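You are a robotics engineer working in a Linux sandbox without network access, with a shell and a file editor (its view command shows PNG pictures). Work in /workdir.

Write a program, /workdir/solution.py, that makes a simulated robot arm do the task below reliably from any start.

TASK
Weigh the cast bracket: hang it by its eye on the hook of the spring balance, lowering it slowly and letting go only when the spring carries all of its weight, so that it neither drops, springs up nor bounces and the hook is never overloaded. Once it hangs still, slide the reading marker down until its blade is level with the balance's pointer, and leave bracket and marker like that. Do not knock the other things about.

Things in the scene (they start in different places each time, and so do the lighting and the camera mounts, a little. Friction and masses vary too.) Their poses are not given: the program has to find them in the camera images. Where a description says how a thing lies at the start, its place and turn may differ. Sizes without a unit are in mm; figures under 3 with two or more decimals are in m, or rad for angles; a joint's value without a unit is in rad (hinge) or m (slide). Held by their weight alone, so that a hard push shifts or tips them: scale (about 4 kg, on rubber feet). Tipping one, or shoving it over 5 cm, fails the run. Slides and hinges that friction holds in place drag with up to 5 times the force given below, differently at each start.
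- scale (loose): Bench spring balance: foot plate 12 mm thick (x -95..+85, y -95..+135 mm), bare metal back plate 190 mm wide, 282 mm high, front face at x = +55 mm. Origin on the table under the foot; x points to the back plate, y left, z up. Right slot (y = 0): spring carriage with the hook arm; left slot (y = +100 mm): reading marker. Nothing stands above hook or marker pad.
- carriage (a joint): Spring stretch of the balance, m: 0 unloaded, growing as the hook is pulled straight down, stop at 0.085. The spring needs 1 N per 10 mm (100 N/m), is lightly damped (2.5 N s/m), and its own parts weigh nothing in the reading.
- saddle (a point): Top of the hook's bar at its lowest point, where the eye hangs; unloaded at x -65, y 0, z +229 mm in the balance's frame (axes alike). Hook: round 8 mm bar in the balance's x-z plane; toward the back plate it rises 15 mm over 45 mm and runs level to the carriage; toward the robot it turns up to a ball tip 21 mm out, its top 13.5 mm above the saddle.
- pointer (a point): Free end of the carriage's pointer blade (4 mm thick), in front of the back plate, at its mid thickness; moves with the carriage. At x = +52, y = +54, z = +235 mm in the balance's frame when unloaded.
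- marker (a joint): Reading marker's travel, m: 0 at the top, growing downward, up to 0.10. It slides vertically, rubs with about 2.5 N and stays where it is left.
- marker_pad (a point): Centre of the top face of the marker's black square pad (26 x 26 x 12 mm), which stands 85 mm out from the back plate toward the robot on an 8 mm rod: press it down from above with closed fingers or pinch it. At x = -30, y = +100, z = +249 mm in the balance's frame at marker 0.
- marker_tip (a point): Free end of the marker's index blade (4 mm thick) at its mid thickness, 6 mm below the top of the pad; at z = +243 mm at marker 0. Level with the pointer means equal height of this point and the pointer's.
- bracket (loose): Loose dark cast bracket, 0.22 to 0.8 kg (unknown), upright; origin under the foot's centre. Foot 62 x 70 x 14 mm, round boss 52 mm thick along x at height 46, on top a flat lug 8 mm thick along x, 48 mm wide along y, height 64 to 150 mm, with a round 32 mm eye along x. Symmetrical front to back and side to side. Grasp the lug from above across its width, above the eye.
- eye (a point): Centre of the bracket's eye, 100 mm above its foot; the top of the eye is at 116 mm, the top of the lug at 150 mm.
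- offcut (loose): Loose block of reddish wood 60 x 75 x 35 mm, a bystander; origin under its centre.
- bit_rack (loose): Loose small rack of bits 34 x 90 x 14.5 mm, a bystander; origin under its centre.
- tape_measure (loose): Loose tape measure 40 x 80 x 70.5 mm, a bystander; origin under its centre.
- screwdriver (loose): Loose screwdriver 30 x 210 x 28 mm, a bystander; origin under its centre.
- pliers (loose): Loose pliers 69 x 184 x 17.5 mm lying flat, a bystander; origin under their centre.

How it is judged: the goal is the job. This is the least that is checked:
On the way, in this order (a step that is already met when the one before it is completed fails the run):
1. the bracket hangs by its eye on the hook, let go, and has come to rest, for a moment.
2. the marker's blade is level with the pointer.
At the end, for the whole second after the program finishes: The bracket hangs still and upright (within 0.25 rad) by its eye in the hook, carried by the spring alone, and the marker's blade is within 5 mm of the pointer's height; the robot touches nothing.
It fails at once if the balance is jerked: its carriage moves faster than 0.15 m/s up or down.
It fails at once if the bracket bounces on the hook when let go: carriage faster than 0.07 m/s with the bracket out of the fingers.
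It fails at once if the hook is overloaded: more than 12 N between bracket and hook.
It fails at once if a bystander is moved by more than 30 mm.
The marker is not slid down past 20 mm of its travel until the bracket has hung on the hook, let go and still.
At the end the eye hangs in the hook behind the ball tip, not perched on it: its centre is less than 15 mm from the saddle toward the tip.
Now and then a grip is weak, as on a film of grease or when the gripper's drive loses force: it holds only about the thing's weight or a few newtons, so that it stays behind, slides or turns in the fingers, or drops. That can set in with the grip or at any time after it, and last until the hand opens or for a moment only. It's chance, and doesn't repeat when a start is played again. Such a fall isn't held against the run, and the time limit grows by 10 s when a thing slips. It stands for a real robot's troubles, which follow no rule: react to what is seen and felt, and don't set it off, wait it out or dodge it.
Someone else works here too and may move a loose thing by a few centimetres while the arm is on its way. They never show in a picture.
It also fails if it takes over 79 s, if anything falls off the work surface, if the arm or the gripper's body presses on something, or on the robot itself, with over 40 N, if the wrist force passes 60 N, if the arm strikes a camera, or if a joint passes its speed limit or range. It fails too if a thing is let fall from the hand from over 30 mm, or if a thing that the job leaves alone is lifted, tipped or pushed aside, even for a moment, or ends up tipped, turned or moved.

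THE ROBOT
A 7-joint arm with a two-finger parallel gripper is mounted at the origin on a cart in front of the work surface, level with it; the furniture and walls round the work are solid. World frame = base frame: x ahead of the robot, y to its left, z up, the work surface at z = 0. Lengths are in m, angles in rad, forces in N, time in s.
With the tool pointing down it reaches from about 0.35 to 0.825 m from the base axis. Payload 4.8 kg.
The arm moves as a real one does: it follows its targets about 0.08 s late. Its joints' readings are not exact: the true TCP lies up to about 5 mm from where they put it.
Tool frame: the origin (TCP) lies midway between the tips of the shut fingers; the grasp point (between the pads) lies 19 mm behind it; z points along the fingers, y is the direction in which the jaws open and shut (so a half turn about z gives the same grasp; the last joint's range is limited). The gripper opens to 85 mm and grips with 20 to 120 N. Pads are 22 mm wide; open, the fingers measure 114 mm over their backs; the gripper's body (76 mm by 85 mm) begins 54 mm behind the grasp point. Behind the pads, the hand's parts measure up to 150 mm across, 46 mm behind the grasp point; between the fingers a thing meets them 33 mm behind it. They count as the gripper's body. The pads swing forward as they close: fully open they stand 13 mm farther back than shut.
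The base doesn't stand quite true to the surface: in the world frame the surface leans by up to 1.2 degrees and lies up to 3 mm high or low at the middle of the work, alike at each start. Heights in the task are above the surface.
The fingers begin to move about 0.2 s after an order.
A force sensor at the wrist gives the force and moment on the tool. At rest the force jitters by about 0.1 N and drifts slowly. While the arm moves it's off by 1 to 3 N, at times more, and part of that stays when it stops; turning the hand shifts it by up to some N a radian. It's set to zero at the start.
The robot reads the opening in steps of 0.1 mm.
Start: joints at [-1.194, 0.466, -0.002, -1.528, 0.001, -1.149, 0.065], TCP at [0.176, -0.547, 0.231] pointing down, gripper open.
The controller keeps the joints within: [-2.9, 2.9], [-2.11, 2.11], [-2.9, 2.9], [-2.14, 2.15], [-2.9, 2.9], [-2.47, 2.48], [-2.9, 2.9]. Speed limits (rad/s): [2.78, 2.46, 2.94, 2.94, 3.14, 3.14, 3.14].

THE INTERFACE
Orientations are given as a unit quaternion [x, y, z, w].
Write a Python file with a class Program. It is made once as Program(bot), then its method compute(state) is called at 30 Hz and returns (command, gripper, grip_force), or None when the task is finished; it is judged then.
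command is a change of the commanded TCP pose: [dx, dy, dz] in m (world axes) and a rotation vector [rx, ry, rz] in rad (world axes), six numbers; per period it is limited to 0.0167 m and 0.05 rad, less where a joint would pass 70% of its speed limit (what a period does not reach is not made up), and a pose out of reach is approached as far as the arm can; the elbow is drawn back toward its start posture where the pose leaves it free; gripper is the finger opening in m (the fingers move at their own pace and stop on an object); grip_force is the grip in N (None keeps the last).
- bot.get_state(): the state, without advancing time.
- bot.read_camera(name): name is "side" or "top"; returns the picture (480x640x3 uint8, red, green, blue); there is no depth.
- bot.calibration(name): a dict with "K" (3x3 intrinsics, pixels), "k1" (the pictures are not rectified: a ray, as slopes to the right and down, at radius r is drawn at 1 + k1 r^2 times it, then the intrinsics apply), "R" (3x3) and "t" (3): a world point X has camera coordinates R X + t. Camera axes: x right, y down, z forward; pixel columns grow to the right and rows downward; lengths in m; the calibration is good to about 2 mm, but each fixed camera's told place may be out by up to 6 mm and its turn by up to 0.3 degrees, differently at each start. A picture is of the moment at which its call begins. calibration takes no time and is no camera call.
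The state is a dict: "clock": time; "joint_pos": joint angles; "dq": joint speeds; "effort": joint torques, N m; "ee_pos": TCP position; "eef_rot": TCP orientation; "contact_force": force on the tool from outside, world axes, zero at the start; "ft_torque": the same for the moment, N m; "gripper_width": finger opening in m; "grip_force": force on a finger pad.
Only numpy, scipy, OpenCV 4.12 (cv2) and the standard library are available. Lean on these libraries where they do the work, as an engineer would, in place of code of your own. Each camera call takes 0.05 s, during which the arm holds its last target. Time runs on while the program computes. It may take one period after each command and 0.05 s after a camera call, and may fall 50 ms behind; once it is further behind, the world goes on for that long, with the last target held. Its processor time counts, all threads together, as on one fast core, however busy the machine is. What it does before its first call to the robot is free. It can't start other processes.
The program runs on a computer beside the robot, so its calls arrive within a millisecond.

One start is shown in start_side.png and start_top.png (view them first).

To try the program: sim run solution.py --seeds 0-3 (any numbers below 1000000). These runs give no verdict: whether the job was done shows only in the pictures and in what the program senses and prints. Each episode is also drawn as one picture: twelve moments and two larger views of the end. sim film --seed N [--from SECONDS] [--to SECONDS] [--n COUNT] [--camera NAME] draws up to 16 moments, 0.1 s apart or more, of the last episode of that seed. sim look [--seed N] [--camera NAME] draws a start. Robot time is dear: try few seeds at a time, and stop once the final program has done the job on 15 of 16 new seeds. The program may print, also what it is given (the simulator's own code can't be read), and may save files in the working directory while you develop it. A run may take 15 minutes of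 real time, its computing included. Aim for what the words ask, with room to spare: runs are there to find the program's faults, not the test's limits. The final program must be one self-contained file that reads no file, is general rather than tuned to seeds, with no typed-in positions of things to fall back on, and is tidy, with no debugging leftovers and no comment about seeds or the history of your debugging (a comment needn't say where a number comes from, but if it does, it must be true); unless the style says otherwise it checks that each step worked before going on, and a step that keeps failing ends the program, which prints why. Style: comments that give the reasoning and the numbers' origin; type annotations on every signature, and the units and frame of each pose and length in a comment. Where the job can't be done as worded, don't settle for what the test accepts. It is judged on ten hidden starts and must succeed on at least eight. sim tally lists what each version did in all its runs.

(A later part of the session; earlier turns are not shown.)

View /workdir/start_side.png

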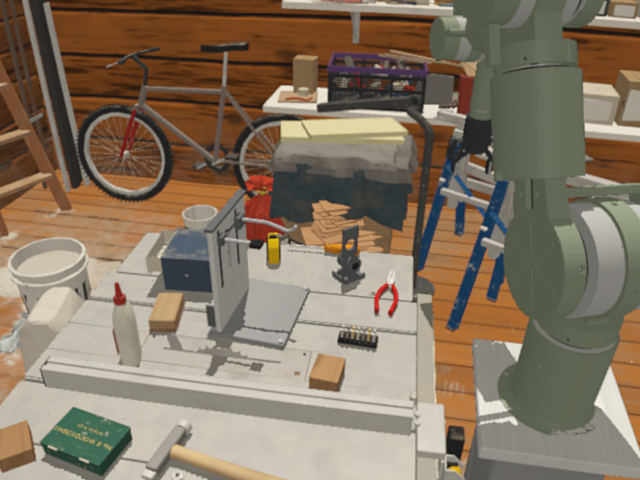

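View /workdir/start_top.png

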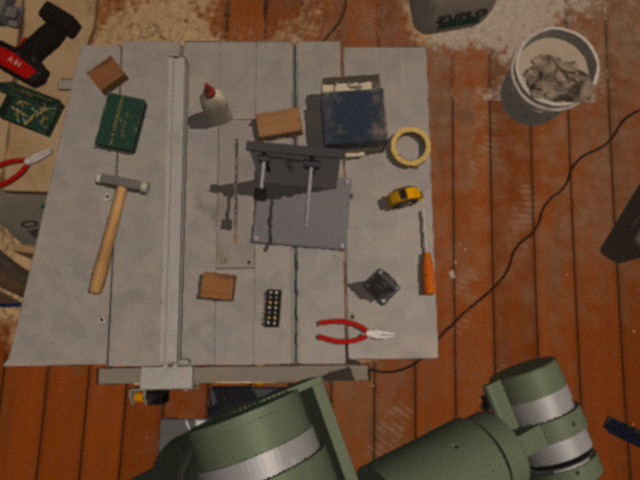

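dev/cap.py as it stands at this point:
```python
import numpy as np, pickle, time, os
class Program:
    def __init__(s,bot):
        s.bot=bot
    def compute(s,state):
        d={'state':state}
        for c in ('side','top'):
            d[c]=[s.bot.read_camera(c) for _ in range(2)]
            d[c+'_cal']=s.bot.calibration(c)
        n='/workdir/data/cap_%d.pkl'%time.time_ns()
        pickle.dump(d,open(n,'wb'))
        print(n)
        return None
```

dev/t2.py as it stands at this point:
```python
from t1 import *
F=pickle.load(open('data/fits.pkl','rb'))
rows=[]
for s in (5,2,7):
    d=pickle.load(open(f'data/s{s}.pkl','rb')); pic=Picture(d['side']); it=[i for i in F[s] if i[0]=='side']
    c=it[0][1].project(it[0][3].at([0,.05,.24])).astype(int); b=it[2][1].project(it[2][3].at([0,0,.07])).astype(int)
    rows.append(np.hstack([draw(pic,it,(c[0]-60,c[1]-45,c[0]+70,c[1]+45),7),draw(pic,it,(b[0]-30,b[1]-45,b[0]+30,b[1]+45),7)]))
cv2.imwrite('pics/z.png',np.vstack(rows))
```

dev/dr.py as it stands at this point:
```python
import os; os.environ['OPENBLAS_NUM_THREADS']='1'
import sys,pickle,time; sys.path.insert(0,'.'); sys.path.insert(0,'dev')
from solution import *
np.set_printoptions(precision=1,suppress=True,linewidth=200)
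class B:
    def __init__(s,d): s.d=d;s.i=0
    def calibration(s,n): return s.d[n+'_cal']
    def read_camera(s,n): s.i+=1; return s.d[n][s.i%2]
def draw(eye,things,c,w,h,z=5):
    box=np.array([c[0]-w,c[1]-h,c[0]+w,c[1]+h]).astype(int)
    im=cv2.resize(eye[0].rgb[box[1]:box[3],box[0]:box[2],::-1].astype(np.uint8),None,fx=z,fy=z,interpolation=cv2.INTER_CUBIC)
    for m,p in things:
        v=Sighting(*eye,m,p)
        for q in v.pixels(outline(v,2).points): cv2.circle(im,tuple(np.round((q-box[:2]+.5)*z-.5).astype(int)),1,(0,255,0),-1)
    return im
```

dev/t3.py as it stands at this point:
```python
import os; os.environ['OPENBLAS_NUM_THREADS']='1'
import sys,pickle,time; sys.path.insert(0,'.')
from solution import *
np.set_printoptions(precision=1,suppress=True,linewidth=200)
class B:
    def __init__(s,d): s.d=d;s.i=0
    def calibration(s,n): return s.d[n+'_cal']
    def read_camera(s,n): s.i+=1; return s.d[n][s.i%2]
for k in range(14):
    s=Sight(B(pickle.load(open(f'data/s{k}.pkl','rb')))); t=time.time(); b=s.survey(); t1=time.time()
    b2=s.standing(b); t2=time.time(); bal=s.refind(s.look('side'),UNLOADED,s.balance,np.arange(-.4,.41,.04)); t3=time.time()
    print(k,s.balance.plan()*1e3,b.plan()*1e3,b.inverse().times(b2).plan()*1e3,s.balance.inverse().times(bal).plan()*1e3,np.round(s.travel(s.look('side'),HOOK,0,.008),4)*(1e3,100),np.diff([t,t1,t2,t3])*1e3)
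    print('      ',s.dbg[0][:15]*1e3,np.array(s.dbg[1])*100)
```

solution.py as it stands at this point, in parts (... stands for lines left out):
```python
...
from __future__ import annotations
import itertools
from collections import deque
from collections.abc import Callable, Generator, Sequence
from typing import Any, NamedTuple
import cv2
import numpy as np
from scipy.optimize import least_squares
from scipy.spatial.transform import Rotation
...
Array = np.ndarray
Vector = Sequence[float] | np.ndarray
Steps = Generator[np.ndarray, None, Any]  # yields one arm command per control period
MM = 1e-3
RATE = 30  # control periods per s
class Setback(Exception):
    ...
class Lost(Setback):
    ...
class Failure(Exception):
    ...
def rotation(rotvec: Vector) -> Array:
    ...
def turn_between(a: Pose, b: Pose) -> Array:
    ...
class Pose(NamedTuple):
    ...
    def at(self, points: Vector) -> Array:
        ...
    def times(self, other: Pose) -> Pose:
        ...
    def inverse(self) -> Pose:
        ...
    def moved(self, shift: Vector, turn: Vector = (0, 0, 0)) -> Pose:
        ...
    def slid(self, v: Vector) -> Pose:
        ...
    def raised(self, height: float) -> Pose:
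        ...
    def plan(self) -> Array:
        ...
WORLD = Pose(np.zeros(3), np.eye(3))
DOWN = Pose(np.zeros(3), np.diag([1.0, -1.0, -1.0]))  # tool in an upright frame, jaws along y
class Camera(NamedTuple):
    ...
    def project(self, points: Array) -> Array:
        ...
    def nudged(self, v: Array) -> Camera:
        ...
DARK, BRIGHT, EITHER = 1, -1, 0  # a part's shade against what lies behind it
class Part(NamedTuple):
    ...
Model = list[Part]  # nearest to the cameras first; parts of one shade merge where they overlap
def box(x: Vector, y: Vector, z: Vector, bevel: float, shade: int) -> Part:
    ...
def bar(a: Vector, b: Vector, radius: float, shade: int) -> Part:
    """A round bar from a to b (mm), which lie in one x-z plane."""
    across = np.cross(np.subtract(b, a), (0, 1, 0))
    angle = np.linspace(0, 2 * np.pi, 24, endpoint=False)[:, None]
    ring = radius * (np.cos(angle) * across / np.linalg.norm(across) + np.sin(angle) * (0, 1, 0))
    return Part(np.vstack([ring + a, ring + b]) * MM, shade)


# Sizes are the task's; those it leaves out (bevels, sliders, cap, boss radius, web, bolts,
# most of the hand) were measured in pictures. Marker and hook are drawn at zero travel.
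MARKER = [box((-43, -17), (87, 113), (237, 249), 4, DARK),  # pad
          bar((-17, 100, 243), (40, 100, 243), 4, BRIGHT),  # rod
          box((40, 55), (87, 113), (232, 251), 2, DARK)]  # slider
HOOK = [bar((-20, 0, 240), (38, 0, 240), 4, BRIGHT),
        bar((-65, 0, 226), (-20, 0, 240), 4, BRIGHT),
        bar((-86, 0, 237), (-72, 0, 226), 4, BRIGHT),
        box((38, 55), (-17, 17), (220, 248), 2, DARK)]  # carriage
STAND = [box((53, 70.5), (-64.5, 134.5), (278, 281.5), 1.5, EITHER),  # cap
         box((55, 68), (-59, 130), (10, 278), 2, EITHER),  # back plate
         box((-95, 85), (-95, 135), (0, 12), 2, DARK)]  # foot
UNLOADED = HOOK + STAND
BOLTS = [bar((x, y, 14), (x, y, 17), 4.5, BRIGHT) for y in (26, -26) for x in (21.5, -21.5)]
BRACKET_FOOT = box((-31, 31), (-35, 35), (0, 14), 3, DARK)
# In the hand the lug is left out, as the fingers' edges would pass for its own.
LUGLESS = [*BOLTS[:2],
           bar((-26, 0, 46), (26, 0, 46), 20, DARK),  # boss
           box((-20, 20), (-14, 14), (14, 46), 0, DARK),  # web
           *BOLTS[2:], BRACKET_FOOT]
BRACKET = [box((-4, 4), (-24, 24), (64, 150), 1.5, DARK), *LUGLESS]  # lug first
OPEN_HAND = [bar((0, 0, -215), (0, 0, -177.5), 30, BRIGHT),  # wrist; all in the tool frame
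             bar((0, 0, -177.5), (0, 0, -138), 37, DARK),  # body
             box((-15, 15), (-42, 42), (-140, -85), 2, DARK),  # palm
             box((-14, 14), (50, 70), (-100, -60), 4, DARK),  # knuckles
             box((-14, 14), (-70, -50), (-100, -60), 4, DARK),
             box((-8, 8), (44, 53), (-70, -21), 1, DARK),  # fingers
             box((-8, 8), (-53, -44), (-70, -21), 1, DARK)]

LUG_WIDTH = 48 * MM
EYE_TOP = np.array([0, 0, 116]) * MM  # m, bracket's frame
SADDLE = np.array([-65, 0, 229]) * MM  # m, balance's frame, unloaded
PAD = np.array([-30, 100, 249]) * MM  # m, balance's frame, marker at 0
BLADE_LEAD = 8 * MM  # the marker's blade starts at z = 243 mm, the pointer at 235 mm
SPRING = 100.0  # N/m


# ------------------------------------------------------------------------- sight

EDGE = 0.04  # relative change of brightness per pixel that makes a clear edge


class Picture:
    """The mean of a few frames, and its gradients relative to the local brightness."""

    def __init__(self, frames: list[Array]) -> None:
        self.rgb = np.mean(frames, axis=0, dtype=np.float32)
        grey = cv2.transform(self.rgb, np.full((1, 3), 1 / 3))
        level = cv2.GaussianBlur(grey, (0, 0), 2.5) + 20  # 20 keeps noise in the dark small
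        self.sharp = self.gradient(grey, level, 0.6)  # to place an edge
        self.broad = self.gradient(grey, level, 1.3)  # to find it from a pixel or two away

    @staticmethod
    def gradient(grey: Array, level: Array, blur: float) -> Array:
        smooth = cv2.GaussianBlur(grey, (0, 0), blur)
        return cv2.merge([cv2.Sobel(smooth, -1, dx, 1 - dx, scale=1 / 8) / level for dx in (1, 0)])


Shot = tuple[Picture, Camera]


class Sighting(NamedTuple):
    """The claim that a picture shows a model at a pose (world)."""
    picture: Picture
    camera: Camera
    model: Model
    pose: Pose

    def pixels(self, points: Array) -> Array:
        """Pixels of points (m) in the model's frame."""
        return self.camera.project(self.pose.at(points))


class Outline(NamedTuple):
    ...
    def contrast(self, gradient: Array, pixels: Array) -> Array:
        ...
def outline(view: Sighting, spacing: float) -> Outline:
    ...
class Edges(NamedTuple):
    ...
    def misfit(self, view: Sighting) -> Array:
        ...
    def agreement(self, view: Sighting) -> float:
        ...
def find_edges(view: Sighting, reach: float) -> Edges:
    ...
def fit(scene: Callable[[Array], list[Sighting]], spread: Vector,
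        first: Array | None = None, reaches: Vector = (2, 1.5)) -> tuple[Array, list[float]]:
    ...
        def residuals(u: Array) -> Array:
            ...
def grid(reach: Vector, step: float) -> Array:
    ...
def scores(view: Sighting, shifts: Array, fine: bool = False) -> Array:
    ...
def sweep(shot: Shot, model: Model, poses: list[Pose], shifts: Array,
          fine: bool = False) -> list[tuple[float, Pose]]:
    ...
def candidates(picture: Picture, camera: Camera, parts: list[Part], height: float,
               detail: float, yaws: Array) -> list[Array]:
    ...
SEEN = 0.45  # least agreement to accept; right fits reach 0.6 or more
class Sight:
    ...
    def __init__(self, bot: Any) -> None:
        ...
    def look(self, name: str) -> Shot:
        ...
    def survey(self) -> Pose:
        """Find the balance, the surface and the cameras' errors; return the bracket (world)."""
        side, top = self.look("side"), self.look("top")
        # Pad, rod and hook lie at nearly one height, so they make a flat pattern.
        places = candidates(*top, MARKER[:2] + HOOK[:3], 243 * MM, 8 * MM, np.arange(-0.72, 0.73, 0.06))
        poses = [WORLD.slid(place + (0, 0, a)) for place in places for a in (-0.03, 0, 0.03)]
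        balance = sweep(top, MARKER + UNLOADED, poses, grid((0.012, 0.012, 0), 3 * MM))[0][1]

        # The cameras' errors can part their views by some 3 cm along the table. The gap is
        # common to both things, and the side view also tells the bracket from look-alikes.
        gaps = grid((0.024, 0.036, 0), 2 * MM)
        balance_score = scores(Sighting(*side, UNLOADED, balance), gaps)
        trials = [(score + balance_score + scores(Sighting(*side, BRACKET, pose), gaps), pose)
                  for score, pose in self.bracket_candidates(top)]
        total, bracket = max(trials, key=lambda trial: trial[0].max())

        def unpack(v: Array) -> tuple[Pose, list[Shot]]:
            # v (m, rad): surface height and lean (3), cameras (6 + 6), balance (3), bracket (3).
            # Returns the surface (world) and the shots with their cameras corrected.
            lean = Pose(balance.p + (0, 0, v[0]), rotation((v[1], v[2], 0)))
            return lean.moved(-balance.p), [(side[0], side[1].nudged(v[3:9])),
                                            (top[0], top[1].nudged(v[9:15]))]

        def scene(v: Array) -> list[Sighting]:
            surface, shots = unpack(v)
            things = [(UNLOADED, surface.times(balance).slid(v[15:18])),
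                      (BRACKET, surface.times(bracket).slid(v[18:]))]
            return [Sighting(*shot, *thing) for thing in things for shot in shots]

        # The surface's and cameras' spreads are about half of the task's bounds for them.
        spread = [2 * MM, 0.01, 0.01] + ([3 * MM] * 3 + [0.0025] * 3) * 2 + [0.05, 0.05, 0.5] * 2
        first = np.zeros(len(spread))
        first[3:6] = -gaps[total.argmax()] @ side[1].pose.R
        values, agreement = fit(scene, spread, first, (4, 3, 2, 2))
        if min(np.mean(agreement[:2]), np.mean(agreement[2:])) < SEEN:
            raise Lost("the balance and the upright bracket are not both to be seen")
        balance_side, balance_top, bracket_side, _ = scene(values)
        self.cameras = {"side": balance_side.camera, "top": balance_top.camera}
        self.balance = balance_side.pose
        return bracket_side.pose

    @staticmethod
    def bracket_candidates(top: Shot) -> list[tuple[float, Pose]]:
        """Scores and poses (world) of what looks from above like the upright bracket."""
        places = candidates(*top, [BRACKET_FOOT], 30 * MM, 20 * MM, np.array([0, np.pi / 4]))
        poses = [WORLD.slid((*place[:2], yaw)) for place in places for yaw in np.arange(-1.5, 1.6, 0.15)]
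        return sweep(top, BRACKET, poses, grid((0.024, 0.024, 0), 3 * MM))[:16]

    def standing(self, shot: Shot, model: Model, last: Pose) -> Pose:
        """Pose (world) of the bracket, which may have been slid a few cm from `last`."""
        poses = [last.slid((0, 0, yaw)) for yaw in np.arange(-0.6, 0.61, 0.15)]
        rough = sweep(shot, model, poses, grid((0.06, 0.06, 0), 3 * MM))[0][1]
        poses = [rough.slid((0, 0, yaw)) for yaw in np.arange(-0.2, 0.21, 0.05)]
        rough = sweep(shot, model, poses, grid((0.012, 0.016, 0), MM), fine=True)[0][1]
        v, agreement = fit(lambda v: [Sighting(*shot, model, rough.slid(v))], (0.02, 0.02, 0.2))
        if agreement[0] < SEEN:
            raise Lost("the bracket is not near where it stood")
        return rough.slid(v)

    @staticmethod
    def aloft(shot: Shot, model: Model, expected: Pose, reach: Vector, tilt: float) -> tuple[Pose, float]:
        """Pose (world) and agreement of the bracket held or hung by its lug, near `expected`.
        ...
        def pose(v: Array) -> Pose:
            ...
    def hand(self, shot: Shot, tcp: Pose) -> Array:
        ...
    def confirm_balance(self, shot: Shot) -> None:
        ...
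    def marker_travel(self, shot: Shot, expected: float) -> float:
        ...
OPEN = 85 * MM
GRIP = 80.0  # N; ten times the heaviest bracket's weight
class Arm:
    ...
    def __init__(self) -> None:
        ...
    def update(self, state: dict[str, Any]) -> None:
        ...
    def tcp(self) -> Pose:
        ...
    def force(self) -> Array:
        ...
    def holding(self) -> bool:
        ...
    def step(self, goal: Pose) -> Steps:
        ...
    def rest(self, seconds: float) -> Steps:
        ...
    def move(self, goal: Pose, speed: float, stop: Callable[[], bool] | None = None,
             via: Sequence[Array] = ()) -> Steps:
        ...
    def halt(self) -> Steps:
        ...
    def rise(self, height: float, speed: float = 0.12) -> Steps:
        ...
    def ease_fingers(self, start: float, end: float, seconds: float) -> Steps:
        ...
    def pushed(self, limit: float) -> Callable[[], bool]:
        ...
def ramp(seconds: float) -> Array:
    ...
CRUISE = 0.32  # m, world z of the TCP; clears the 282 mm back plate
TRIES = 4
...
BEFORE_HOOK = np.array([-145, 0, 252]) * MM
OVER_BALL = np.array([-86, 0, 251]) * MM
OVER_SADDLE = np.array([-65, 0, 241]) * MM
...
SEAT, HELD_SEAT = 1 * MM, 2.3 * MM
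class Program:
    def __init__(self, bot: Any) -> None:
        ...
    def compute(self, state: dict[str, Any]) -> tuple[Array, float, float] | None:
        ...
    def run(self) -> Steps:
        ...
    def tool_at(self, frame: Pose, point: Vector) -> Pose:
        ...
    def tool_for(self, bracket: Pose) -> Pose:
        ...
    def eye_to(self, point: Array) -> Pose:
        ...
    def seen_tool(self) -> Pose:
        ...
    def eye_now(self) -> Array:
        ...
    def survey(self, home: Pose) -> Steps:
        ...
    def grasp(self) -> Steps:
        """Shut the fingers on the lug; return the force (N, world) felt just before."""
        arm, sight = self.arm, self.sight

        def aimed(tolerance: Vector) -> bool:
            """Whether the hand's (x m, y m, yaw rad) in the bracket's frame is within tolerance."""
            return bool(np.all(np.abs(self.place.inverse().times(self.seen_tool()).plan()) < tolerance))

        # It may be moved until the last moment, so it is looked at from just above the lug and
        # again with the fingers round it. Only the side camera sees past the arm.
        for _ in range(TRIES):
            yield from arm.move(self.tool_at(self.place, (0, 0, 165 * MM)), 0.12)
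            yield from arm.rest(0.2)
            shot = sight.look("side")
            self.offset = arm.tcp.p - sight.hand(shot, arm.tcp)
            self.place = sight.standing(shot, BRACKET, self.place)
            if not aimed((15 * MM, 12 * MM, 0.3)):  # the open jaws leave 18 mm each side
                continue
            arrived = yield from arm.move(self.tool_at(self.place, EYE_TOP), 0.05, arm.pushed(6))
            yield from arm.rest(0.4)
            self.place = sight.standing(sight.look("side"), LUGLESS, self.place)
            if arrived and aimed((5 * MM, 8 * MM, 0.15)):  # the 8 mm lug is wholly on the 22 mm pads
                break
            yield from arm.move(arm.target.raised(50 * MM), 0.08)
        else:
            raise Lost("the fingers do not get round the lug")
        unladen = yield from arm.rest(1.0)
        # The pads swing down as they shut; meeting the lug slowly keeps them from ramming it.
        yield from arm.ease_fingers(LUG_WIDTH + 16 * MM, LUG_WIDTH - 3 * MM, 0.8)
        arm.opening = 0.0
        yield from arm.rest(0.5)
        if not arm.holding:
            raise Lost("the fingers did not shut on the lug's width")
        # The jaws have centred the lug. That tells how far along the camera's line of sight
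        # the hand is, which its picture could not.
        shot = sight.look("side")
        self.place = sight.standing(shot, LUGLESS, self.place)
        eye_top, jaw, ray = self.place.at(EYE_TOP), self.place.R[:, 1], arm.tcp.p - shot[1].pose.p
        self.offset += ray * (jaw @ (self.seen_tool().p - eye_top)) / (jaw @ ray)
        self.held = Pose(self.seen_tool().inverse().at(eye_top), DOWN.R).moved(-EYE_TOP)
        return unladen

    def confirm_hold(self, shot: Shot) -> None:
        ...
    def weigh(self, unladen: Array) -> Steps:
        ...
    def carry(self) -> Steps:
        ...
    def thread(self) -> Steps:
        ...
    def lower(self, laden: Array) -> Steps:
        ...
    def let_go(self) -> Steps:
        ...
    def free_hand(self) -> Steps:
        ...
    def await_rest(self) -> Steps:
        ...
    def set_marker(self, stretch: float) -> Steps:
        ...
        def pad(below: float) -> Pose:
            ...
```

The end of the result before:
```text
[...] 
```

```bash
cd /workdir; sed -i 's/# The pads swing down as they shut; meeting the lug slowly keeps them from ramming it./# The last of the travel is slow, so that an off-centre lug is nudged over, not struck./' solution.py dev/with_notes.py; md5sum solution.py; sim run solution.py --seeds 100-107 | tee dev/final1.log
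```

```text
1b8a344ea0f77a55de759b3642d617c4  solution.py
seed 100: ran (35.69 s, 0.66 s of it while the program computed)
  peaks (forces smoothed over 0.04 s; joint_speed as a share of its limit): {'wrist_N': 15.64, 'joint_speed': 0.23}
  printed:
    Done: the spring is stretched 55.5 mm (5.55 N), the blade is +0.3 mm above the pointer.
seed 101: ran (36.66 s, 0.62 s of it while the program computed)
  peaks (forces smoothed over 0.04 s; joint_speed as a share of its limit): {'wrist_N': 14.09, 'joint_speed': 0.19}
  printed:
    Done: the spring is stretched 72.0 mm (7.20 N), the blade is +0.4 mm above the pointer.
seed 102: ran (36.78 s, 0.69 s of it while the program computed)
  peaks (forces smoothed over 0.04 s; joint_speed as a share of its limit): {'wrist_N': 15.47, 'joint_speed': 0.19}; upsets: ['bracket was moved 26 mm at 2.9 s']
  printed:
    Done: the spring is stretched 74.6 mm (7.46 N), the blade is +0.8 mm above the pointer.
seed 103: ran (33.17 s, 0.69 s of it while the program computed)
  peaks (forces smoothed over 0.04 s; joint_speed as a share of its limit): {'wrist_N': 12.1, 'joint_speed': 0.21}; upsets: ['bracket was moved 18 mm at 3.4 s']
  printed:
    Done: the spring is stretched 38.7 mm (3.87 N), the blade is -0.3 mm above the pointer.
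seed 104: ran (33.53 s, 0.67 s of it while the program computed)
  peaks (forces smoothed over 0.04 s; joint_speed as a share of its limit): {'wrist_N': 16.35, 'joint_speed': 0.24}
  printed:
    Done: the spring is stretched 33.3 mm (3.33 N), the blade is +1.1 mm above the pointer.
seed 105: ran (33.02 s, 0.71 s of it while the program computed)
  peaks (forces smoothed over 0.04 s; joint_speed as a share of its limit): {'wrist_N': 12.09, 'joint_speed': 0.35}; upsets: ['bracket was moved 29 mm at 3.4 s']
  printed:
    Done: the spring is stretched 39.6 mm (3.96 N), the blade is -0.4 mm above the pointer.
seed 106: ran (33.26 s, 0.66 s of it while the program computed)
  peaks (forces smoothed over 0.04 s; joint_speed as a share of its limit): {'wrist_N': 13.05, 'joint_speed': 0.23}
  printed:
    Done: the spring is stretched 38.4 mm (3.84 N), the blade is +0.3 mm above the pointer.
seed 107: ran (35.15 s, 0.62 s of it while the program computed)
  peaks (forces smoothed over 0.04 s; joint_speed as a share of its limit): {'wrist_N': 14.86, 'joint_speed': 0.31}
  printed:
    Done: the spring is stretched 62.8 mm (6.28 N), the blade is -0.6 mm above the pointer.
seed 100 drawn, picture: /workdir/pics/film_43_100.png
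seed 101 drawn, picture: /workdir/pics/film_43_101.png
seed 102 drawn, picture: /workdir/pics/film_43_102.png
seed 103 drawn, picture: /workdir/pics/film_43_103.png
seed 104 drawn, picture: /workdir/pics/film_43_104.png
seed 105 drawn, picture: /workdir/pics/film_43_105.png
seed 106 drawn, picture: /workdir/pics/film_43_106.png
seed 107 drawn, picture: /workdir/pics/film_43_107.png
8 run
```

```bash
cd /workdir; sim run solution.py --seeds 108-115 | tee dev/final2.log
```

View /workdir/pics/film_43_102.png

```text
seed 108: ran (39.07 s, 0.62 s of it while the program computed)
  peaks (forces smoothed over 0.04 s; joint_speed as a share of its limit): {'wrist_N': 12.28, 'joint_speed': 0.18}; upsets: ['bracket was moved 27 mm at 3.2 s']
  printed:
    Done: the spring is stretched 78.9 mm (7.89 N), the blade is +2.0 mm above the pointer.
seed 109: stopped at 10.88 s: the force at the wrist passed 60 N (10.88 s, 0.63 s of it while the program computed)
  peaks (forces smoothed over 0.04 s; joint_speed as a share of its limit): {'wrist_N': 60.04, 'joint_speed': 0.25}
  printed:
    Setback: the bracket slipped in the fingers.
seed 110: ran (34.58 s, 0.75 s of it while the program computed)
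  peaks (forces smoothed over 0.04 s; joint_speed as a share of its limit): {'wrist_N': 19.27, 'joint_speed': 0.24}
  printed:
    Done: the spring is stretched 49.2 mm (4.92 N), the blade is +0.6 mm above the pointer.
seed 111: ran (11.9 s, 2.33 s of it while the program computed)
  peaks (forces smoothed over 0.04 s; joint_speed as a share of its limit): {'wrist_N': 1.5, 'joint_speed': 0.13}
  printed:
    Setback: the balance and the upright bracket are not both to be seen.
    Setback: the balance and the upright bracket are not both to be seen.
    Setback: the balance and the upright bracket are not both to be seen.
    Setback: the balance and the upright bracket are not both to be seen.
    Stopped: the bracket was not hung in 4 tries.
seed 112: ran (36.38 s, 0.62 s of it while the program computed)
  peaks (forces smoothed over 0.04 s; joint_speed as a share of its limit): {'wrist_N': 16.8, 'joint_speed': 0.24}
  printed:
    Done: the spring is stretched 78.8 mm (7.88 N), the blade is +1.7 mm above the pointer.
seed 113: ran (34.48 s, 0.62 s of it while the program computed)
  peaks (forces smoothed over 0.04 s; joint_speed as a share of its limit): {'wrist_N': 15.0, 'joint_speed': 0.19}
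  printed:
    Done: the spring is stretched 37.0 mm (3.70 N), the blade is -0.6 mm above the pointer.
seed 114: ran (33.48 s, 0.62 s of it while the program computed)
  peaks (forces smoothed over 0.04 s; joint_speed as a share of its limit): {'wrist_N': 15.9, 'joint_speed': 0.27}
  printed:
    Done: the spring is stretched 38.5 mm (3.85 N), the blade is -0.3 mm above the pointer.
seed 115: ran (33.82 s, 0.62 s of it while the program computed)
  peaks (forces smoothed over 0.04 s; joint_speed as a share of its limit): {'wrist_N': 12.38, 'joint_speed': 0.17}
  printed:
    Done: the spring is stretched 45.6 mm (4.56 N), the blade is -0.0 mm above the pointer.
seed 108 drawn, picture: /workdir/pics/film_51_108.png
seed 109 drawn, picture: /workdir/pics/film_51_109.png
seed 110 drawn, picture: /workdir/pics/film_51_110.png
seed 111 drawn, picture: /workdir/pics/film_51_111.png
seed 112 drawn, picture: /workdir/pics/film_51_112.png
seed 113 drawn, picture: /workdir/pics/film_51_113.png
seed 114 drawn, picture: /workdir/pics/film_51_114.png
seed 115 drawn, picture: /workdir/pics/film_51_115.png
8 run
```

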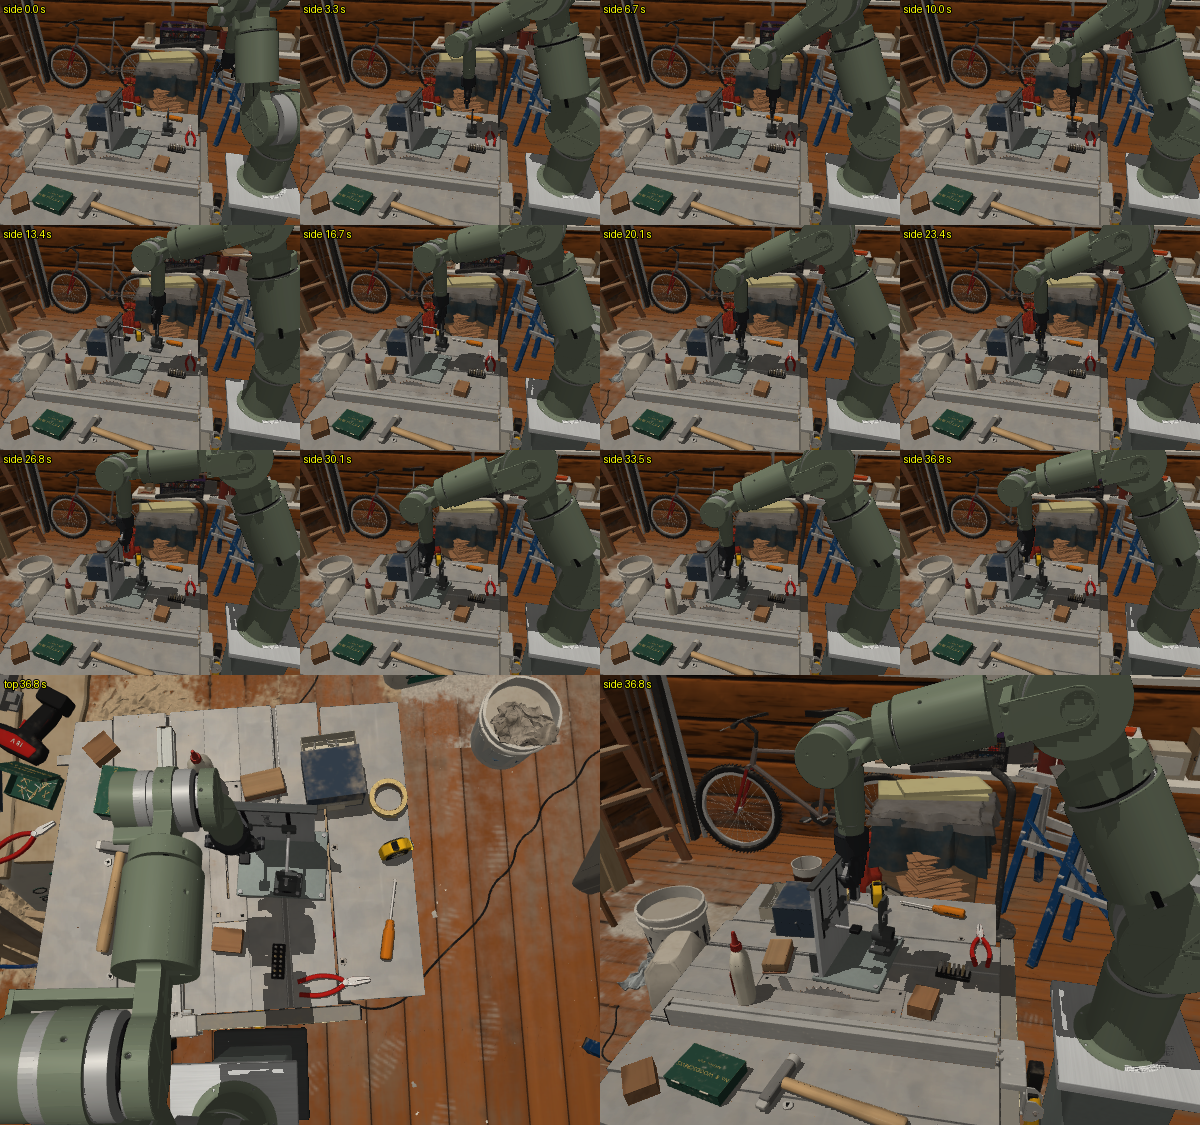

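```bash
cd /workdir; sim run dev/cap.py --seeds 111 > dev/cap.log; mv $(grep -o '/workdir/data/cap_[0-9]*.pkl' dev/cap.log) data/s111.pkl; python3 - <<'E'
exec(open('dev/dr.py').read())
s=Sight(B(pickle.load(open('data/s111.pkl','rb')))); side,top=s.look('side'),s.look('top')
places=candidates(*top,MARKER[:2]+HOOK[:3],.243,.008,np.arange(-.72,.73,.06)); print(np.array(places)*1e3)
r=sweep(top,MARKER+UNLOADED,[WORLD.slid(p+(0,0,a)) for p in places for a in(-.03,0,.03)],grid((.012,.012,0),.003)); print([(round(a,2),p.plan()*1e3) for a,p in r[:5]])
print(np.array(candidates(*top,[BRACKET_FOOT],.03,.02,np.array([0,np.pi/4])))*1e3)
b=s.bracket_candidates(top); print([(round(a,2),p.plan()*1e3) for a,p in b[:6]])
cv2.imwrite('pics/z.png',np.hstack([draw(side,[],(310,280),130,120,3),draw(top,[(UNLOADED,r[0][1]),(BRACKET,b[0][1])],(300,230),130,120,3)]))
E
sim film --seed 109 --from 8.5 --to 10.9 --n 8 --camera side
```

View /workdir/pics/z.png

```text
[[ 787.  161. -180.]
 [ 898.  -28.  -60.]
 [ 787.  335. -360.]
 [ 763.   89.    0.]
 [ 556. -121.  360.]
 [ 709.   68.   60.]
 [ 736.   68.    0.]
 [ 799. -199.  120.]]
[(0.27, array([ 793. , -199.5,   90. ])), (0.27, array([ 793. , -199.7,  120. ])), (0.25, array([ 793.1, -199.9,  150. ])), (0.25, array([ 792.9,  159.7, -210. ])), (0.25, array([ 795.9,  159.4, -180. ]))]
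[[ 733. -424.    0.]
 [ 502.  -28.    0.]
 [ 700. -163.    0.]
 [ 706. -250.    0.]
 [ 349. -247.    0.]
 [ 898. -427.    0.]
 [ 823.  302.    0.]
 [ 709. -292.    0.]]
[(0.95, array([504. , -24.2, 300. ])), (0.74, array([500.7, -25.3, 450. ])), (0.63, array([504.3, -15.5, 600. ])), (0.61, array([507.5, -24.1, 150. ])), (0.6, array([  501.6,   -22. , -1500. ])), (0.58, array([ 498.7,  -15.7, 1050. ]))]
picture: /workdir/pics/part_1_109.png
```

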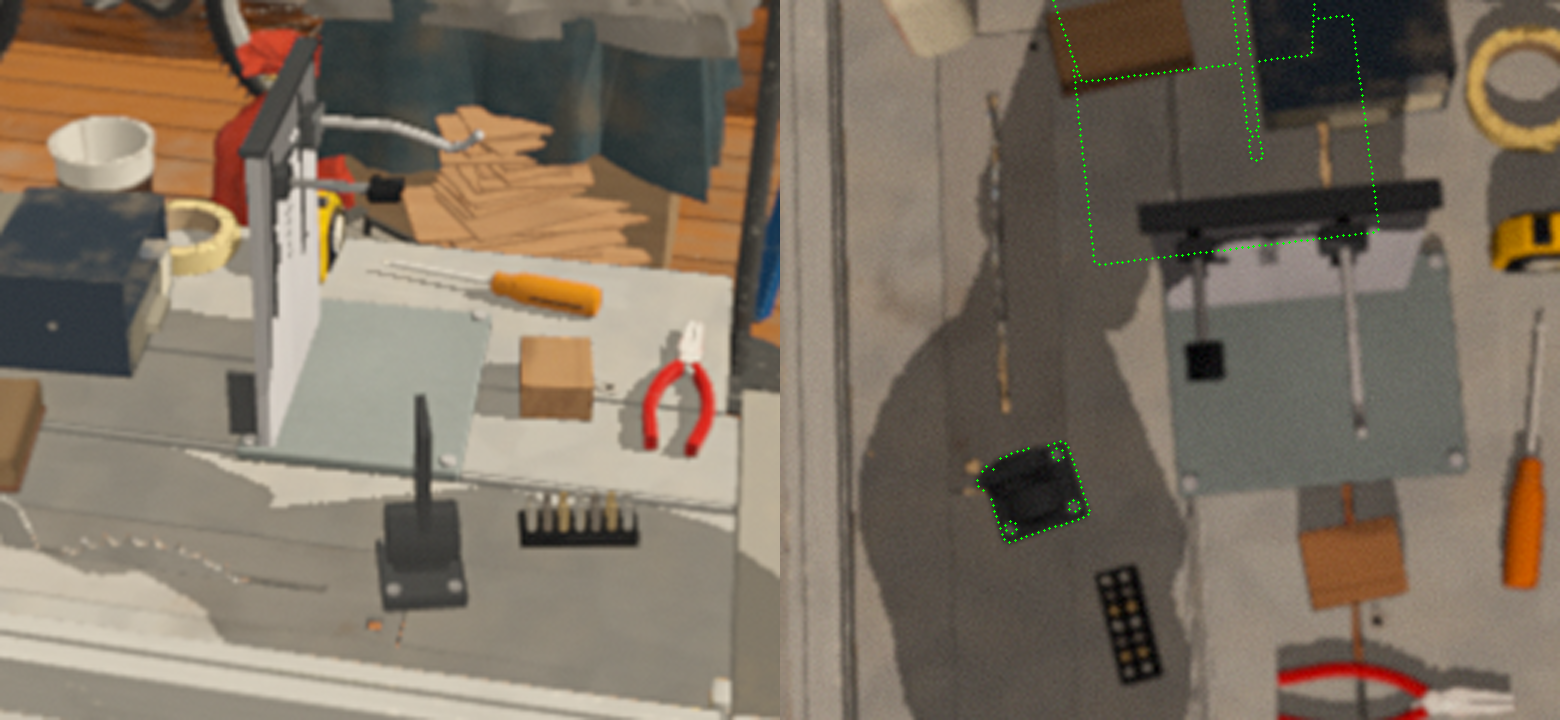

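```bash
cd /workdir; sim run dev/cap.py --seeds 200-247 > dev/cap.log; python3 - <<'E'
import re,os
t=open('dev/cap.log').read()
for s,f in re.findall(r'seed (\d+):.*?(/workdir/data/cap_\d+.pkl)',t,re.S): os.rename(f,'data/s%s.pkl'%s)
for f in ('solution.py','dev/with_notes.py'):
    s=open(f).read()
    def rep(a,b):
        global s
        assert s.count(a)>=1,a
        s=s.replace(a,b)
    i=s.index("        # Pad, rod and hook lie"); j=s.index("        # The cameras' errors can part")
    s=s[:i]+"        balance = self.rough_balance(top)\n\n"+s[j:]
    rep('''    @staticmethod
    def bracket_candidates''','''    @staticmethod
    def rough_balance(top: Shot) -> Pose:
        """The balance's pose (world) to a few mm, from above."""
        # Pad, rod and hook lie at nearly one height and make a flat pattern. In some lights the
        # bars do not stand out, in others the pad alone does not, so both cues are tried.
        yaws = np.arange(-0.72, 0.73, 0.06)
        poses = [WORLD.slid(place) for place in candidates(*top, MARKER[:2] + HOOK[:3], 243 * MM, 8 * MM, yaws)]
        pad = box((-13, 13), (-13, 13), (0, 12), 0, DARK)
        for place in candidates(*top, [pad], 243 * MM, 15 * MM, np.zeros(1)):
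            poses += [WORLD.slid((*place[:2], yaw)).moved(-PAD * (1, 1, 0)) for yaw in yaws]
        best = sweep(top, MARKER + UNLOADED, poses, grid((0.009, 0.009, 0), 3 * MM))[:4]
        poses = [pose.slid((0, 0, yaw)) for _, pose in best for yaw in np.arange(-0.06, 0.07, 0.02)]
        return sweep(top, MARKER + UNLOADED, poses, grid((0.012, 0.012, 0), 2 * MM))[0][1]

    @staticmethod
    def bracket_candidates''')
    open(f,'w').write(s)
E
cp dev/with_notes.py dev/wn.py; cat > dev/t8.py <<'E'
exec(open('dev/dr.py').read().replace('from solution','from with_notes'))
import glob,re
from multiprocessing import Pool
def one(k):
    s=Sight(B(pickle.load(open(f'data/s{k}.pkl','rb')))); t=time.time()
    try: b=s.survey()
    except Lost as e: return f'{k} LOST {np.array(s.dbg[1])*100}'
    t=time.time()-t; v,a=s.dbg; e=s.look('side'); o=f'{k} bal {s.balance.plan()*1e3} br {b.plan()*1e3} surf {v[:3]*1e3} {np.round(np.array(a)*100)}'
    for M in (BRACKET,LUGLESS):
        try: o+=f' {b.inverse().times(s.standing(e,M,b)).plan()*1e3}'
        except Lost: o+=' LOST'
    try: s.confirm_balance(e); o+=' stand %.2f'%s.dbg[1]
    except Lost: o+=f' MOVED {s.dbg}'
    try: o+=' m %.1f %.2f'%(1e3*s.marker_travel(e,.005),s.dbg[0])
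    except Lost: o+=' NOMARKER'
    return o+' t %.1f'%t
ks=sorted(int(re.findall(r'\d+',f)[0]) for f in glob.glob('data/s*.pkl'))
for o in Pool(4).map(one,ks): print(re.sub(' +',' ',o))
E
python3 dev/t8.py
```

View /workdir/pics/part_1_109.png

```text
0 bal [ 684.9 -123.8 -196.5] br [ 515.5 -299.2 225.7] surf [ 1.3 0.2 18.1] [80. 80. 81. 89.] [ 0. -0.6 -5. ] [-0. -0.6 -7.9] stand 0.79 m 0.9 0.76 t 1.1
1 bal [671.7 -56.6 181.4] br [ 444.8 -154. 372.9] surf [ 2.8 7.6 16.2] [78. 82. 94. 97.] [ 0.1 0.1 -13.4] [ -0. -0.1 -24.8] stand 0.87 m 9.0 0.67 t 1.1
2 bal [ 658.9 -211.1 -165.7] br [ 443. -133.6 -369.2] surf [ 1.9 5.9 10.6] [82. 74. 94. 88.] [ 0.2 -0.4 9.1] [ 0.3 -0.5 3.3] stand 0.80 m 6.9 0.74 t 1.1
3 bal [ 648.2 -109.3 35.4] br [ 485.4 -200.6 -158.4] surf [ 3.7 3.3 13.2] [ 88. 82. 98. 100.] [-0.1 0.4 15.8] [-0.1 -0.1 6.9] stand 0.88 m 7.0 0.74 t 1.1
4 bal [ 690.4 -162.2 -171.2] br [ 460.9 -237.6 -281.1] surf [ 1.1 5.2 14. ] [78. 82. 94. 98.] [ 0.2 -0.3 13. ] [ 0. -0.5 9.3] stand 0.75 m 8.5 0.72 t 1.1
5 bal [ 687.5 -134.7 -84.5] br [ 525.6 -50.1 -701.2] surf [1.7 6.1 7.5] [78. 84. 86. 86.] [-0.1 0. 14.7] [ -0.6 -0.3 -25.3] stand 0.77 m 10.0 0.67 t 1.1
6 bal [660.1 -92.5 -48.1] br [481.8 -78.7 -89.3] surf [ 4.2 4. 11.4] [84. 87. 96. 98.] [0.1 0.2 5. ] [ 0.3 -0. 7.3] stand 0.86 m 10.2 0.81 t 1.1
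7 bal [ 660.6 -45.1 -103.8] br [ 510.9 -206.3 645.5] surf [3.2 4.2 9.2] [ 71. 77. 94. 100.] [ 0. 0.4 -18.4] [ -0.2 -0. -16.4] stand 0.77 m 5.5 0.63 t 1.1
8 bal [ 606.7 -201.5 115.3] br [492.8 17.3 -28.9] surf [ 3.3 6.1 14.8] [84. 92. 97. 94.] [ 0.2 0.1 13.1] [ 0.3 -0.3 18.7] stand 0.82 m 2.8 0.66 t 1.2
9 bal [ 649.7 -243.5 114.8] br [ 515. -51.4 -103.3] surf [ 0.6 7.2 19.1] [74. 86. 94. 99.] [ 0. -0.3 3.2] [ 0.3 -0.7 10.7] stand 0.67 m 8.2 0.89 t 1.1
10 bal [ 654.7 -177.9 -139.6] br [ 462.8 -290. 19.9] surf [ 1.5 10.5 13.4] [85. 87. 95. 89.] [ 0.1 -0.6 1.2] [ 0. -0.7 3.8] stand 0.85 m 8.7 0.78 t 1.1
11 bal [ 642.8 -178.7 -202.6] br [ 427.3 39.6 -139. ] surf [-1.4 -2.3 5.6] [53. 50. 78. 82.] [ 0.9 -2.7 -3.1] [ 0.2 -2.9 -6. ] stand 0.59 NOMARKER t 1.1
12 bal [ 603. -63. -126.6] br [ 431.1 -317. -350.6] surf [ 2.2 5.1 15.1] [ 74. 81. 89. 100.] [ 0.2 -0.5 10.4] LOST stand 0.78 m 3.4 0.82 t 1.1
13 bal [ 646.9 -228. -95.2] br [ 464.1 -264. -364. ] surf [ 3.1 6.9 13.6] [ 85. 90. 81. 100.] [ 0.4 -0.6 9.7] [ 2.5 -29.8 311.4] stand 0.84 m 4.7 0.74 t 1.1
111 bal [ 600. -262.6 60.7] br [504.4 -20.9 292.3] surf [1.8 6.5 8.4] [ 76. 84. 98. 100.] [ 0. -0.1 -9.2] [-0.1 -0.2 2.8] stand 0.77 m 3.6 0.89 t 1.1
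200 bal [ 638.1 -203.4 -130.2] br [506.4 25.4 132.1] surf [2.9 4.9 8.3] [85. 87. 97. 97.] [ 0.2 -0.4 7. ] [ 0.2 -0.8 -7.2] stand 0.86 m 8.9 0.72 t 1.1
201 bal [ 627.4 -141.9 37.1] br [ 464. -99. -136.7] surf [ 2.7 6.1 10. ] [ 77. 91. 100. 100.] [-0.1 0.7 7.7] [-0.4 -0.3 -0.4] stand 0.74 m 0.7 0.75 t 1.1
202 bal [ 666.8 -162.1 79. ] br [ 477.5 -298.1 296.7] surf [ 2.7 8.6 14.6] [83. 83. 86. 86.] [ 0.2 0.9 -17.9] [ 0.4 1. -20.1] stand 0.80 m 4.0 0.82 t 1.1
203 bal [ 683.7 -172.1 -110.5] br [417.1 -17.2 88.8] surf [2.3 6.9 8.3] [78. 72. 66. 94.] [ -0.4 0.2 -26.3] [ -0.2 0.2 -18.2] stand 0.74 m 8.8 0.78 t 1.1
204 bal [ 668.1 -77.1 -112.3] br [ 470.6 42.6 -125. ] surf [ 1.8 5. 11.5] [78. 74. 89. 85.] [ 0.1 -0.4 1.5] [ 0.1 -0.7 18.4] stand 0.79 m 2.8 0.82 t 1.1
205 bal [ 694.8 -186.8 -124.9] br [ 532.6 -93.9 -573.3] surf [-0.1 0.8 6.8] [ 81. 76. 100. 88.] [ 0.5 -0.8 2.3] [ 0.4 -0.9 5.2] stand 0.78 m 7.4 0.90 t 1.1
206 bal [ 689. -170.6 -68.1] br [ 373.5 -194.3 339.7] surf [ 2.7 7.8 16.8] [83. 79. 90. 96.] [-0.1 0.5 -7.9] [0.6 0.2 3.4] stand 0.81 m 1.6 0.72 t 1.1
207 bal [ 660.3 -158.7 35.3] br [ 464.1 -213.3 77.9] surf [ 2.1 12.8 18.4] [80. 72. 97. 95.] [-0. 0.6 14.9] [ 0. 0. -0.7] stand 0.76 m 7.0 0.78 t 1.1
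208 bal [632.3 -53.7 21.2] br [ 471. -374.6 532.3] surf [ 3.4 4.4 10.9] [78. 80. 85. 95.] [ 0.2 0.4 -22.8] [ 0.2 0.3 -38. ] stand 0.85 m 3.6 0.75 t 1.1
209 bal [ 655.1 -64. -197.6] br [ 479.5 -186.8 458.8] surf [ 3.6 5. 18. ] [81. 82. 95. 98.] [ 0.1 0.6 -7.2] [ -0.2 0.2 -15.5] stand 0.79 m 3.7 0.82 t 1.1
210 bal [632.8 -38.2 50.4] br [ 391.3 -351.1 -447.3] surf [ 3.3 4.3 13.4] [ 75. 90. 89. 100.] [-0.5 0.6 5.7] [-0.5 0.9 27.9] MOVED (array([-0.9, 7.4, -8.4]), 0.6295180722891566) m 9.7 0.80 t 1.1
211 bal [ 668.7 -133.7 59.5] br [464.7 28. 100.3] surf [ 2.2 12.8 23.4] [72. 77. 93. 93.] [-0.1 0.3 -4.7] [ -0.1 0.1 -10. ] stand 0.66 m 7.2 0.78 t 1.2
212 bal [ 659.3 -243.1 116. ] br [ 438.3 -222. 111.8] surf [ 2. 12.2 11. ] [80. 79. 89. 76.] [ 0. -2.9 15.9] [ 0.4 -3.3 34. ] MOVED (array([-0.3, 2.6, -0.1]), 0.7728937728937729) m 6.8 0.74 t 1.2
213 bal [ 650.4 -203.4 -37.1] br [ 538.5 22.6 -160.4] surf [ 3.1 7.6 17.6] [80. 83. 94. 92.] [0.1 0. 2.8] [-0. -0.2 -2.5] stand 0.76 m 3.6 0.74 t 1.1
214 bal [668.8 -89. 161.4] br [ 460. -220.9 -431.5] surf [3.8 5. 9.8] [78. 87. 95. 91.] [-0.2 0.3 8.8] [-0.1 0.4 22.6] stand 0.83 m 7.2 0.76 t 1.1
215 bal [ 602.1 -189.3 144.7] br [489.8 44.8 -66.8] surf [ 3.1 8. 16.6] [81. 84. 92. 87.] [ 0. -0.4 -0.2] [ 0.5 -1.2 0.3] stand 0.76 m 6.0 0.95 t 1.1
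216 bal [ 613.6 -253.7 43.6] br [ 399.7 -321.2 -332.3] surf [ 3.1 7.5 18.2] [86. 89. 86. 97.] [-0.8 1.2 1. ] [-0.2 1.3 17.1] stand 0.83 m 6.7 0.79 t 1.1
217 bal [ 678.8 -137.8 67. ] br [ 432.4 -339.8 131.5] surf [1.6 3.3 9.7] [ 81. 87. 82. 100.] [ 0. 0.1 -8.8] [-0. 0.2 -2.4] stand 0.80 m 8.2 0.78 t 1.1
218 bal [ 646.6 -156.9 53.9] br [ 445.8 -170.7 -393.6] surf [ 2.4 4.9 19. ] [78. 76. 96. 90.] [-0.4 0.8 4.6] [-0.5 0.5 -5.3] stand 0.74 m 8.9 0.90 t 1.1
219 bal [ 630.1 -216.8 199.2] br [ 443.6 -152.7 -267.9] surf [ 2.1 6.3 14. ] [87. 88. 98. 90.] [-0.1 0.3 8.6] [-0.1 0. 6.8] stand 0.85 m 8.9 0.71 t 1.1
220 bal [ 655.6 -123.3 170.1] br [ 475.8 -265.5 362.6] surf [ 2. 2.3 16.6] [85. 92. 95. 97.] [ 0.1 0.3 -8.5] [-0.4 0.5 -3. ] stand 0.82 m 3.9 0.88 t 1.1
221 bal [ 613.4 -142.1 66.5] br [ 425.3 9.5 -462. ] surf [ 2.7 3.9 11.7] [ 80. 89. 100. 93.] [0. 0. 5.4] [ 0.3 -0.2 16.5] stand 0.77 m 3.2 0.68 t 1.1
222 bal [ 589.7 -257.6 151.4] br [509.6 -11.4 150.2] surf [ 2.2 4.6 14.2] [75. 84. 97. 96.] [0.1 0.4 4.6] [ 0.1 -0.3 -4.6] stand 0.77 m 1.0 0.86 t 1.1
223 bal [678.7 -53.5 -72.7] br [ 414.7 -131.7 526.1] surf [ 2.6 10.4 11.2] [71. 66. 90. 91.] [ 0.1 0. -19. ] [ 0.3 -0.4 -37.4] stand 0.69 m 6.6 0.82 t 1.1
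224 bal [ 668. -178.4 -155.2] br [445.5 49.7 523.7] surf [ 2.2 7.3 18.7] [86. 82. 90. 99.] [ 0.1 0.1 -11.9] [ 0.1 -0.3 -17.5] stand 0.85 m 5.9 0.80 t 1.1
225 bal [ 653.7 -80.1 -109.6] br [456.2 1.9 281.4] surf [2.8 4. 9.8] [ 82. 82. 100. 99.] [ 0.1 -0.6 -10.5] [-0. -1.2 0.4] stand 0.83 m 5.5 0.75 t 1.1
226 bal [ 599.5 -230.7 133.5] br [ 426.6 24.2 -284.8] surf [ 3.7 5.6 11.9] [88. 92. 95. 78.] [-0. 0. 3.5] [ 0.2 -0.2 13.9] stand 0.88 m 2.1 0.63 t 1.1
227 bal [614.9 -99.9 -51.4] br [ 426.1 -265.9 404.2] surf [ 4.1 2.9 17.8] [82. 88. 96. 97.] [-0.1 -0.3 -2.8] [-0.1 -0.7 2.8] stand 0.82 m 4.4 0.74 t 1.1
228 bal [ 620.9 -191.7 -89. ] br [466.6 28.9 606.5] surf [ 4.3 5.3 18. ] [85. 85. 87. 88.] [-0.1 -0.5 -1.1] [ -0.2 -1.1 -21.6] stand 0.83 m 1.1 0.75 t 1.1
229 bal [693.8 -44.8 -76.5] br [ 520.4 -7.7 -411.6] surf [ 2. 7.2 14. ] [73. 76. 97. 84.] [-0.2 0.2 1.4] [-0.2 0. -2.8] stand 0.74 m 11.5 0.73 t 1.2
230 bal [ 660.5 -108.4 201. ] br [ 501.2 -217.5 446.9] surf [2.6 9.4 9.9] [83. 89. 93. 93.] [ 0. -0.6 -16.2] [ -0.5 -0.9 -12.7] stand 0.81 m 5.4 0.74 t 1.1
231 bal [667.3 -59.7 -32. ] br [ 545.2 -235.2 -446.4] surf [3.4 7.4 9.2] [72. 80. 88. 99.] [ 0.1 0.3 19.7] [-0.6 -0.3 -6.7] stand 0.77 m 4.2 0.73 t 1.2
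232 bal [ 661.4 -186.7 -98.7] br [482.6 60. -1.8] surf [ 2.6 6.3 10.8] [86. 88. 78. 91.] [-0.9 6.9 21.9] [-0.8 7.2 32.5] stand 0.85 m 6.4 0.74 t 1.1
233 bal [645. -76.4 -19.4] br [488.7 -72.1 -50.2] surf [2.9 7.2 8.3] [76. 67. 99. 98.] [ 0.3 -0.7 11.4] [ 0.4 -0.9 13.6] stand 0.77 m 6.1 0.81 t 1.1
234 bal [ 681.4 -142.3 -86.4] br [ 508.9 -130.1 -123.8] surf [ 0.2 0.8 11.7] [76. 77. 91. 94.] [ 0.2 -1.2 8.6] [ 0.2 -1.6 6.9] stand 0.71 m 7.1 0.93 t 1.1
235 bal [ 634.4 -93. -159.5] br [ 457.5 -220. -108.3] surf [ 3.4 -0.7 12.9] [87. 83. 96. 89.] [ 0.1 -0.5 11.8] [ 0.1 -0.9 3.9] stand 0.89 m 2.4 0.76 t 1.1
236 bal [625. -84.2 98.8] br [457.7 31.1 181.9] surf [3.5 5. 9.8] [77. 87. 91. 93.] [-0. -0.4 -7.2] [ 0.3 -1.2 14. ] stand 0.82 m 3.1 0.62 t 1.1
237 bal [ 636.7 -244.8 117. ] br [ 541.3 20.7 -417. ] surf [ 2.3 5. 15.8] [84. 87. 95. 88.] [-0.2 0.1 1.5] [-0.3 -0.1 1.6] stand 0.81 m 3.0 0.84 t 1.1
238 bal [ 660.8 -137.3 37.5] br [ 492.1 5.9 -332.7] surf [ 1.6 4.1 13.5] [80. 86. 99. 81.] [ 0.1 -0.1 2.2] [ 0.3 -0.3 3.9] stand 0.77 m 8.3 0.81 t 1.1
239 bal [656.4 -85.8 -31.7] br [ 491.2 -45.9 -505.2] surf [ 1.9 3.2 12.2] [78. 78. 87. 89.] [-0.3 0.4 7.9] [-0.2 0.2 -3.4] stand 0.85 m 4.9 0.70 t 1.1
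240 bal [ 626.6 -192.2 -34.3] br [422.8 -6.1 313. ] surf [ 2.1 6.5 18.3] [85. 86. 88. 96.] [ 0.2 0.7 -7. ] [ 0.3 -0.6 -9.6] stand 0.85 m 7.0 0.71 t 1.1
241 bal [ 620.3 -221.9 -26.7] br [ 438.1 -154.1 -83.4] surf [ 1.7 3.4 18.2] [82. 69. 91. 96.] [-0.3 -0.2 14.2] [ 0.4 -0.4 17.6] stand 0.80 m 6.8 0.82 t 1.1
242 bal [ 638.3 -216.7 -147. ] br [552.7 25.3 -80.3] surf [ 2.1 6.8 14.5] [86. 87. 95. 96.] [0.2 0.2 9.3] [-0.1 -0.4 8.6] stand 0.86 m 7.1 0.74 t 1.1
243 bal [ 663.2 -182.9 170.6] br [445.4 8.8 208.3] surf [ 2.6 6.2 14. ] [81. 82. 82. 94.] [-0.1 -0.7 -4.9] [-0.4 -0.7 3.4] stand 0.77 m 9.8 0.62 t 1.2
244 bal [ 653.4 -162.7 62.9] br [ 445.2 -302.7 -191.9] surf [ 2.3 3. 15.6] [84. 87. 92. 93.] [-0.2 0.2 13.8] [ 0. 0.3 20.6] stand 0.80 m 7.8 0.85 t 1.1
245 bal [ 666.8 -164.7 -156.4] br [ 520.9 18.6 -230.6] surf [ 3.1 1.9 12.8] [84. 82. 97. 90.] [0.1 0. 4.2] [-0.2 -0.2 -2.8] stand 0.85 m 1.7 0.68 t 1.1
246 bal [618.3 -81. 90. ] br [ 384.3 -331.3 47.6] surf [ 3.6 5.5 10.8] [ 77. 84. 76. 100.] [-0.8 38.1 17.7] [ 0. -0.2 6.1] stand 0.84 m 1.6 0.77 t 1.1
247 bal [ 614.6 -186.7 31.7] br [532.1 15. 199.2] surf [ 1.5 7.1 18. ] [73. 83. 95. 97.] [-0.2 0.3 -2.1] [ -0.1 0.1 -26.1] stand 0.71 m 9.6 0.79 t 1.2
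```

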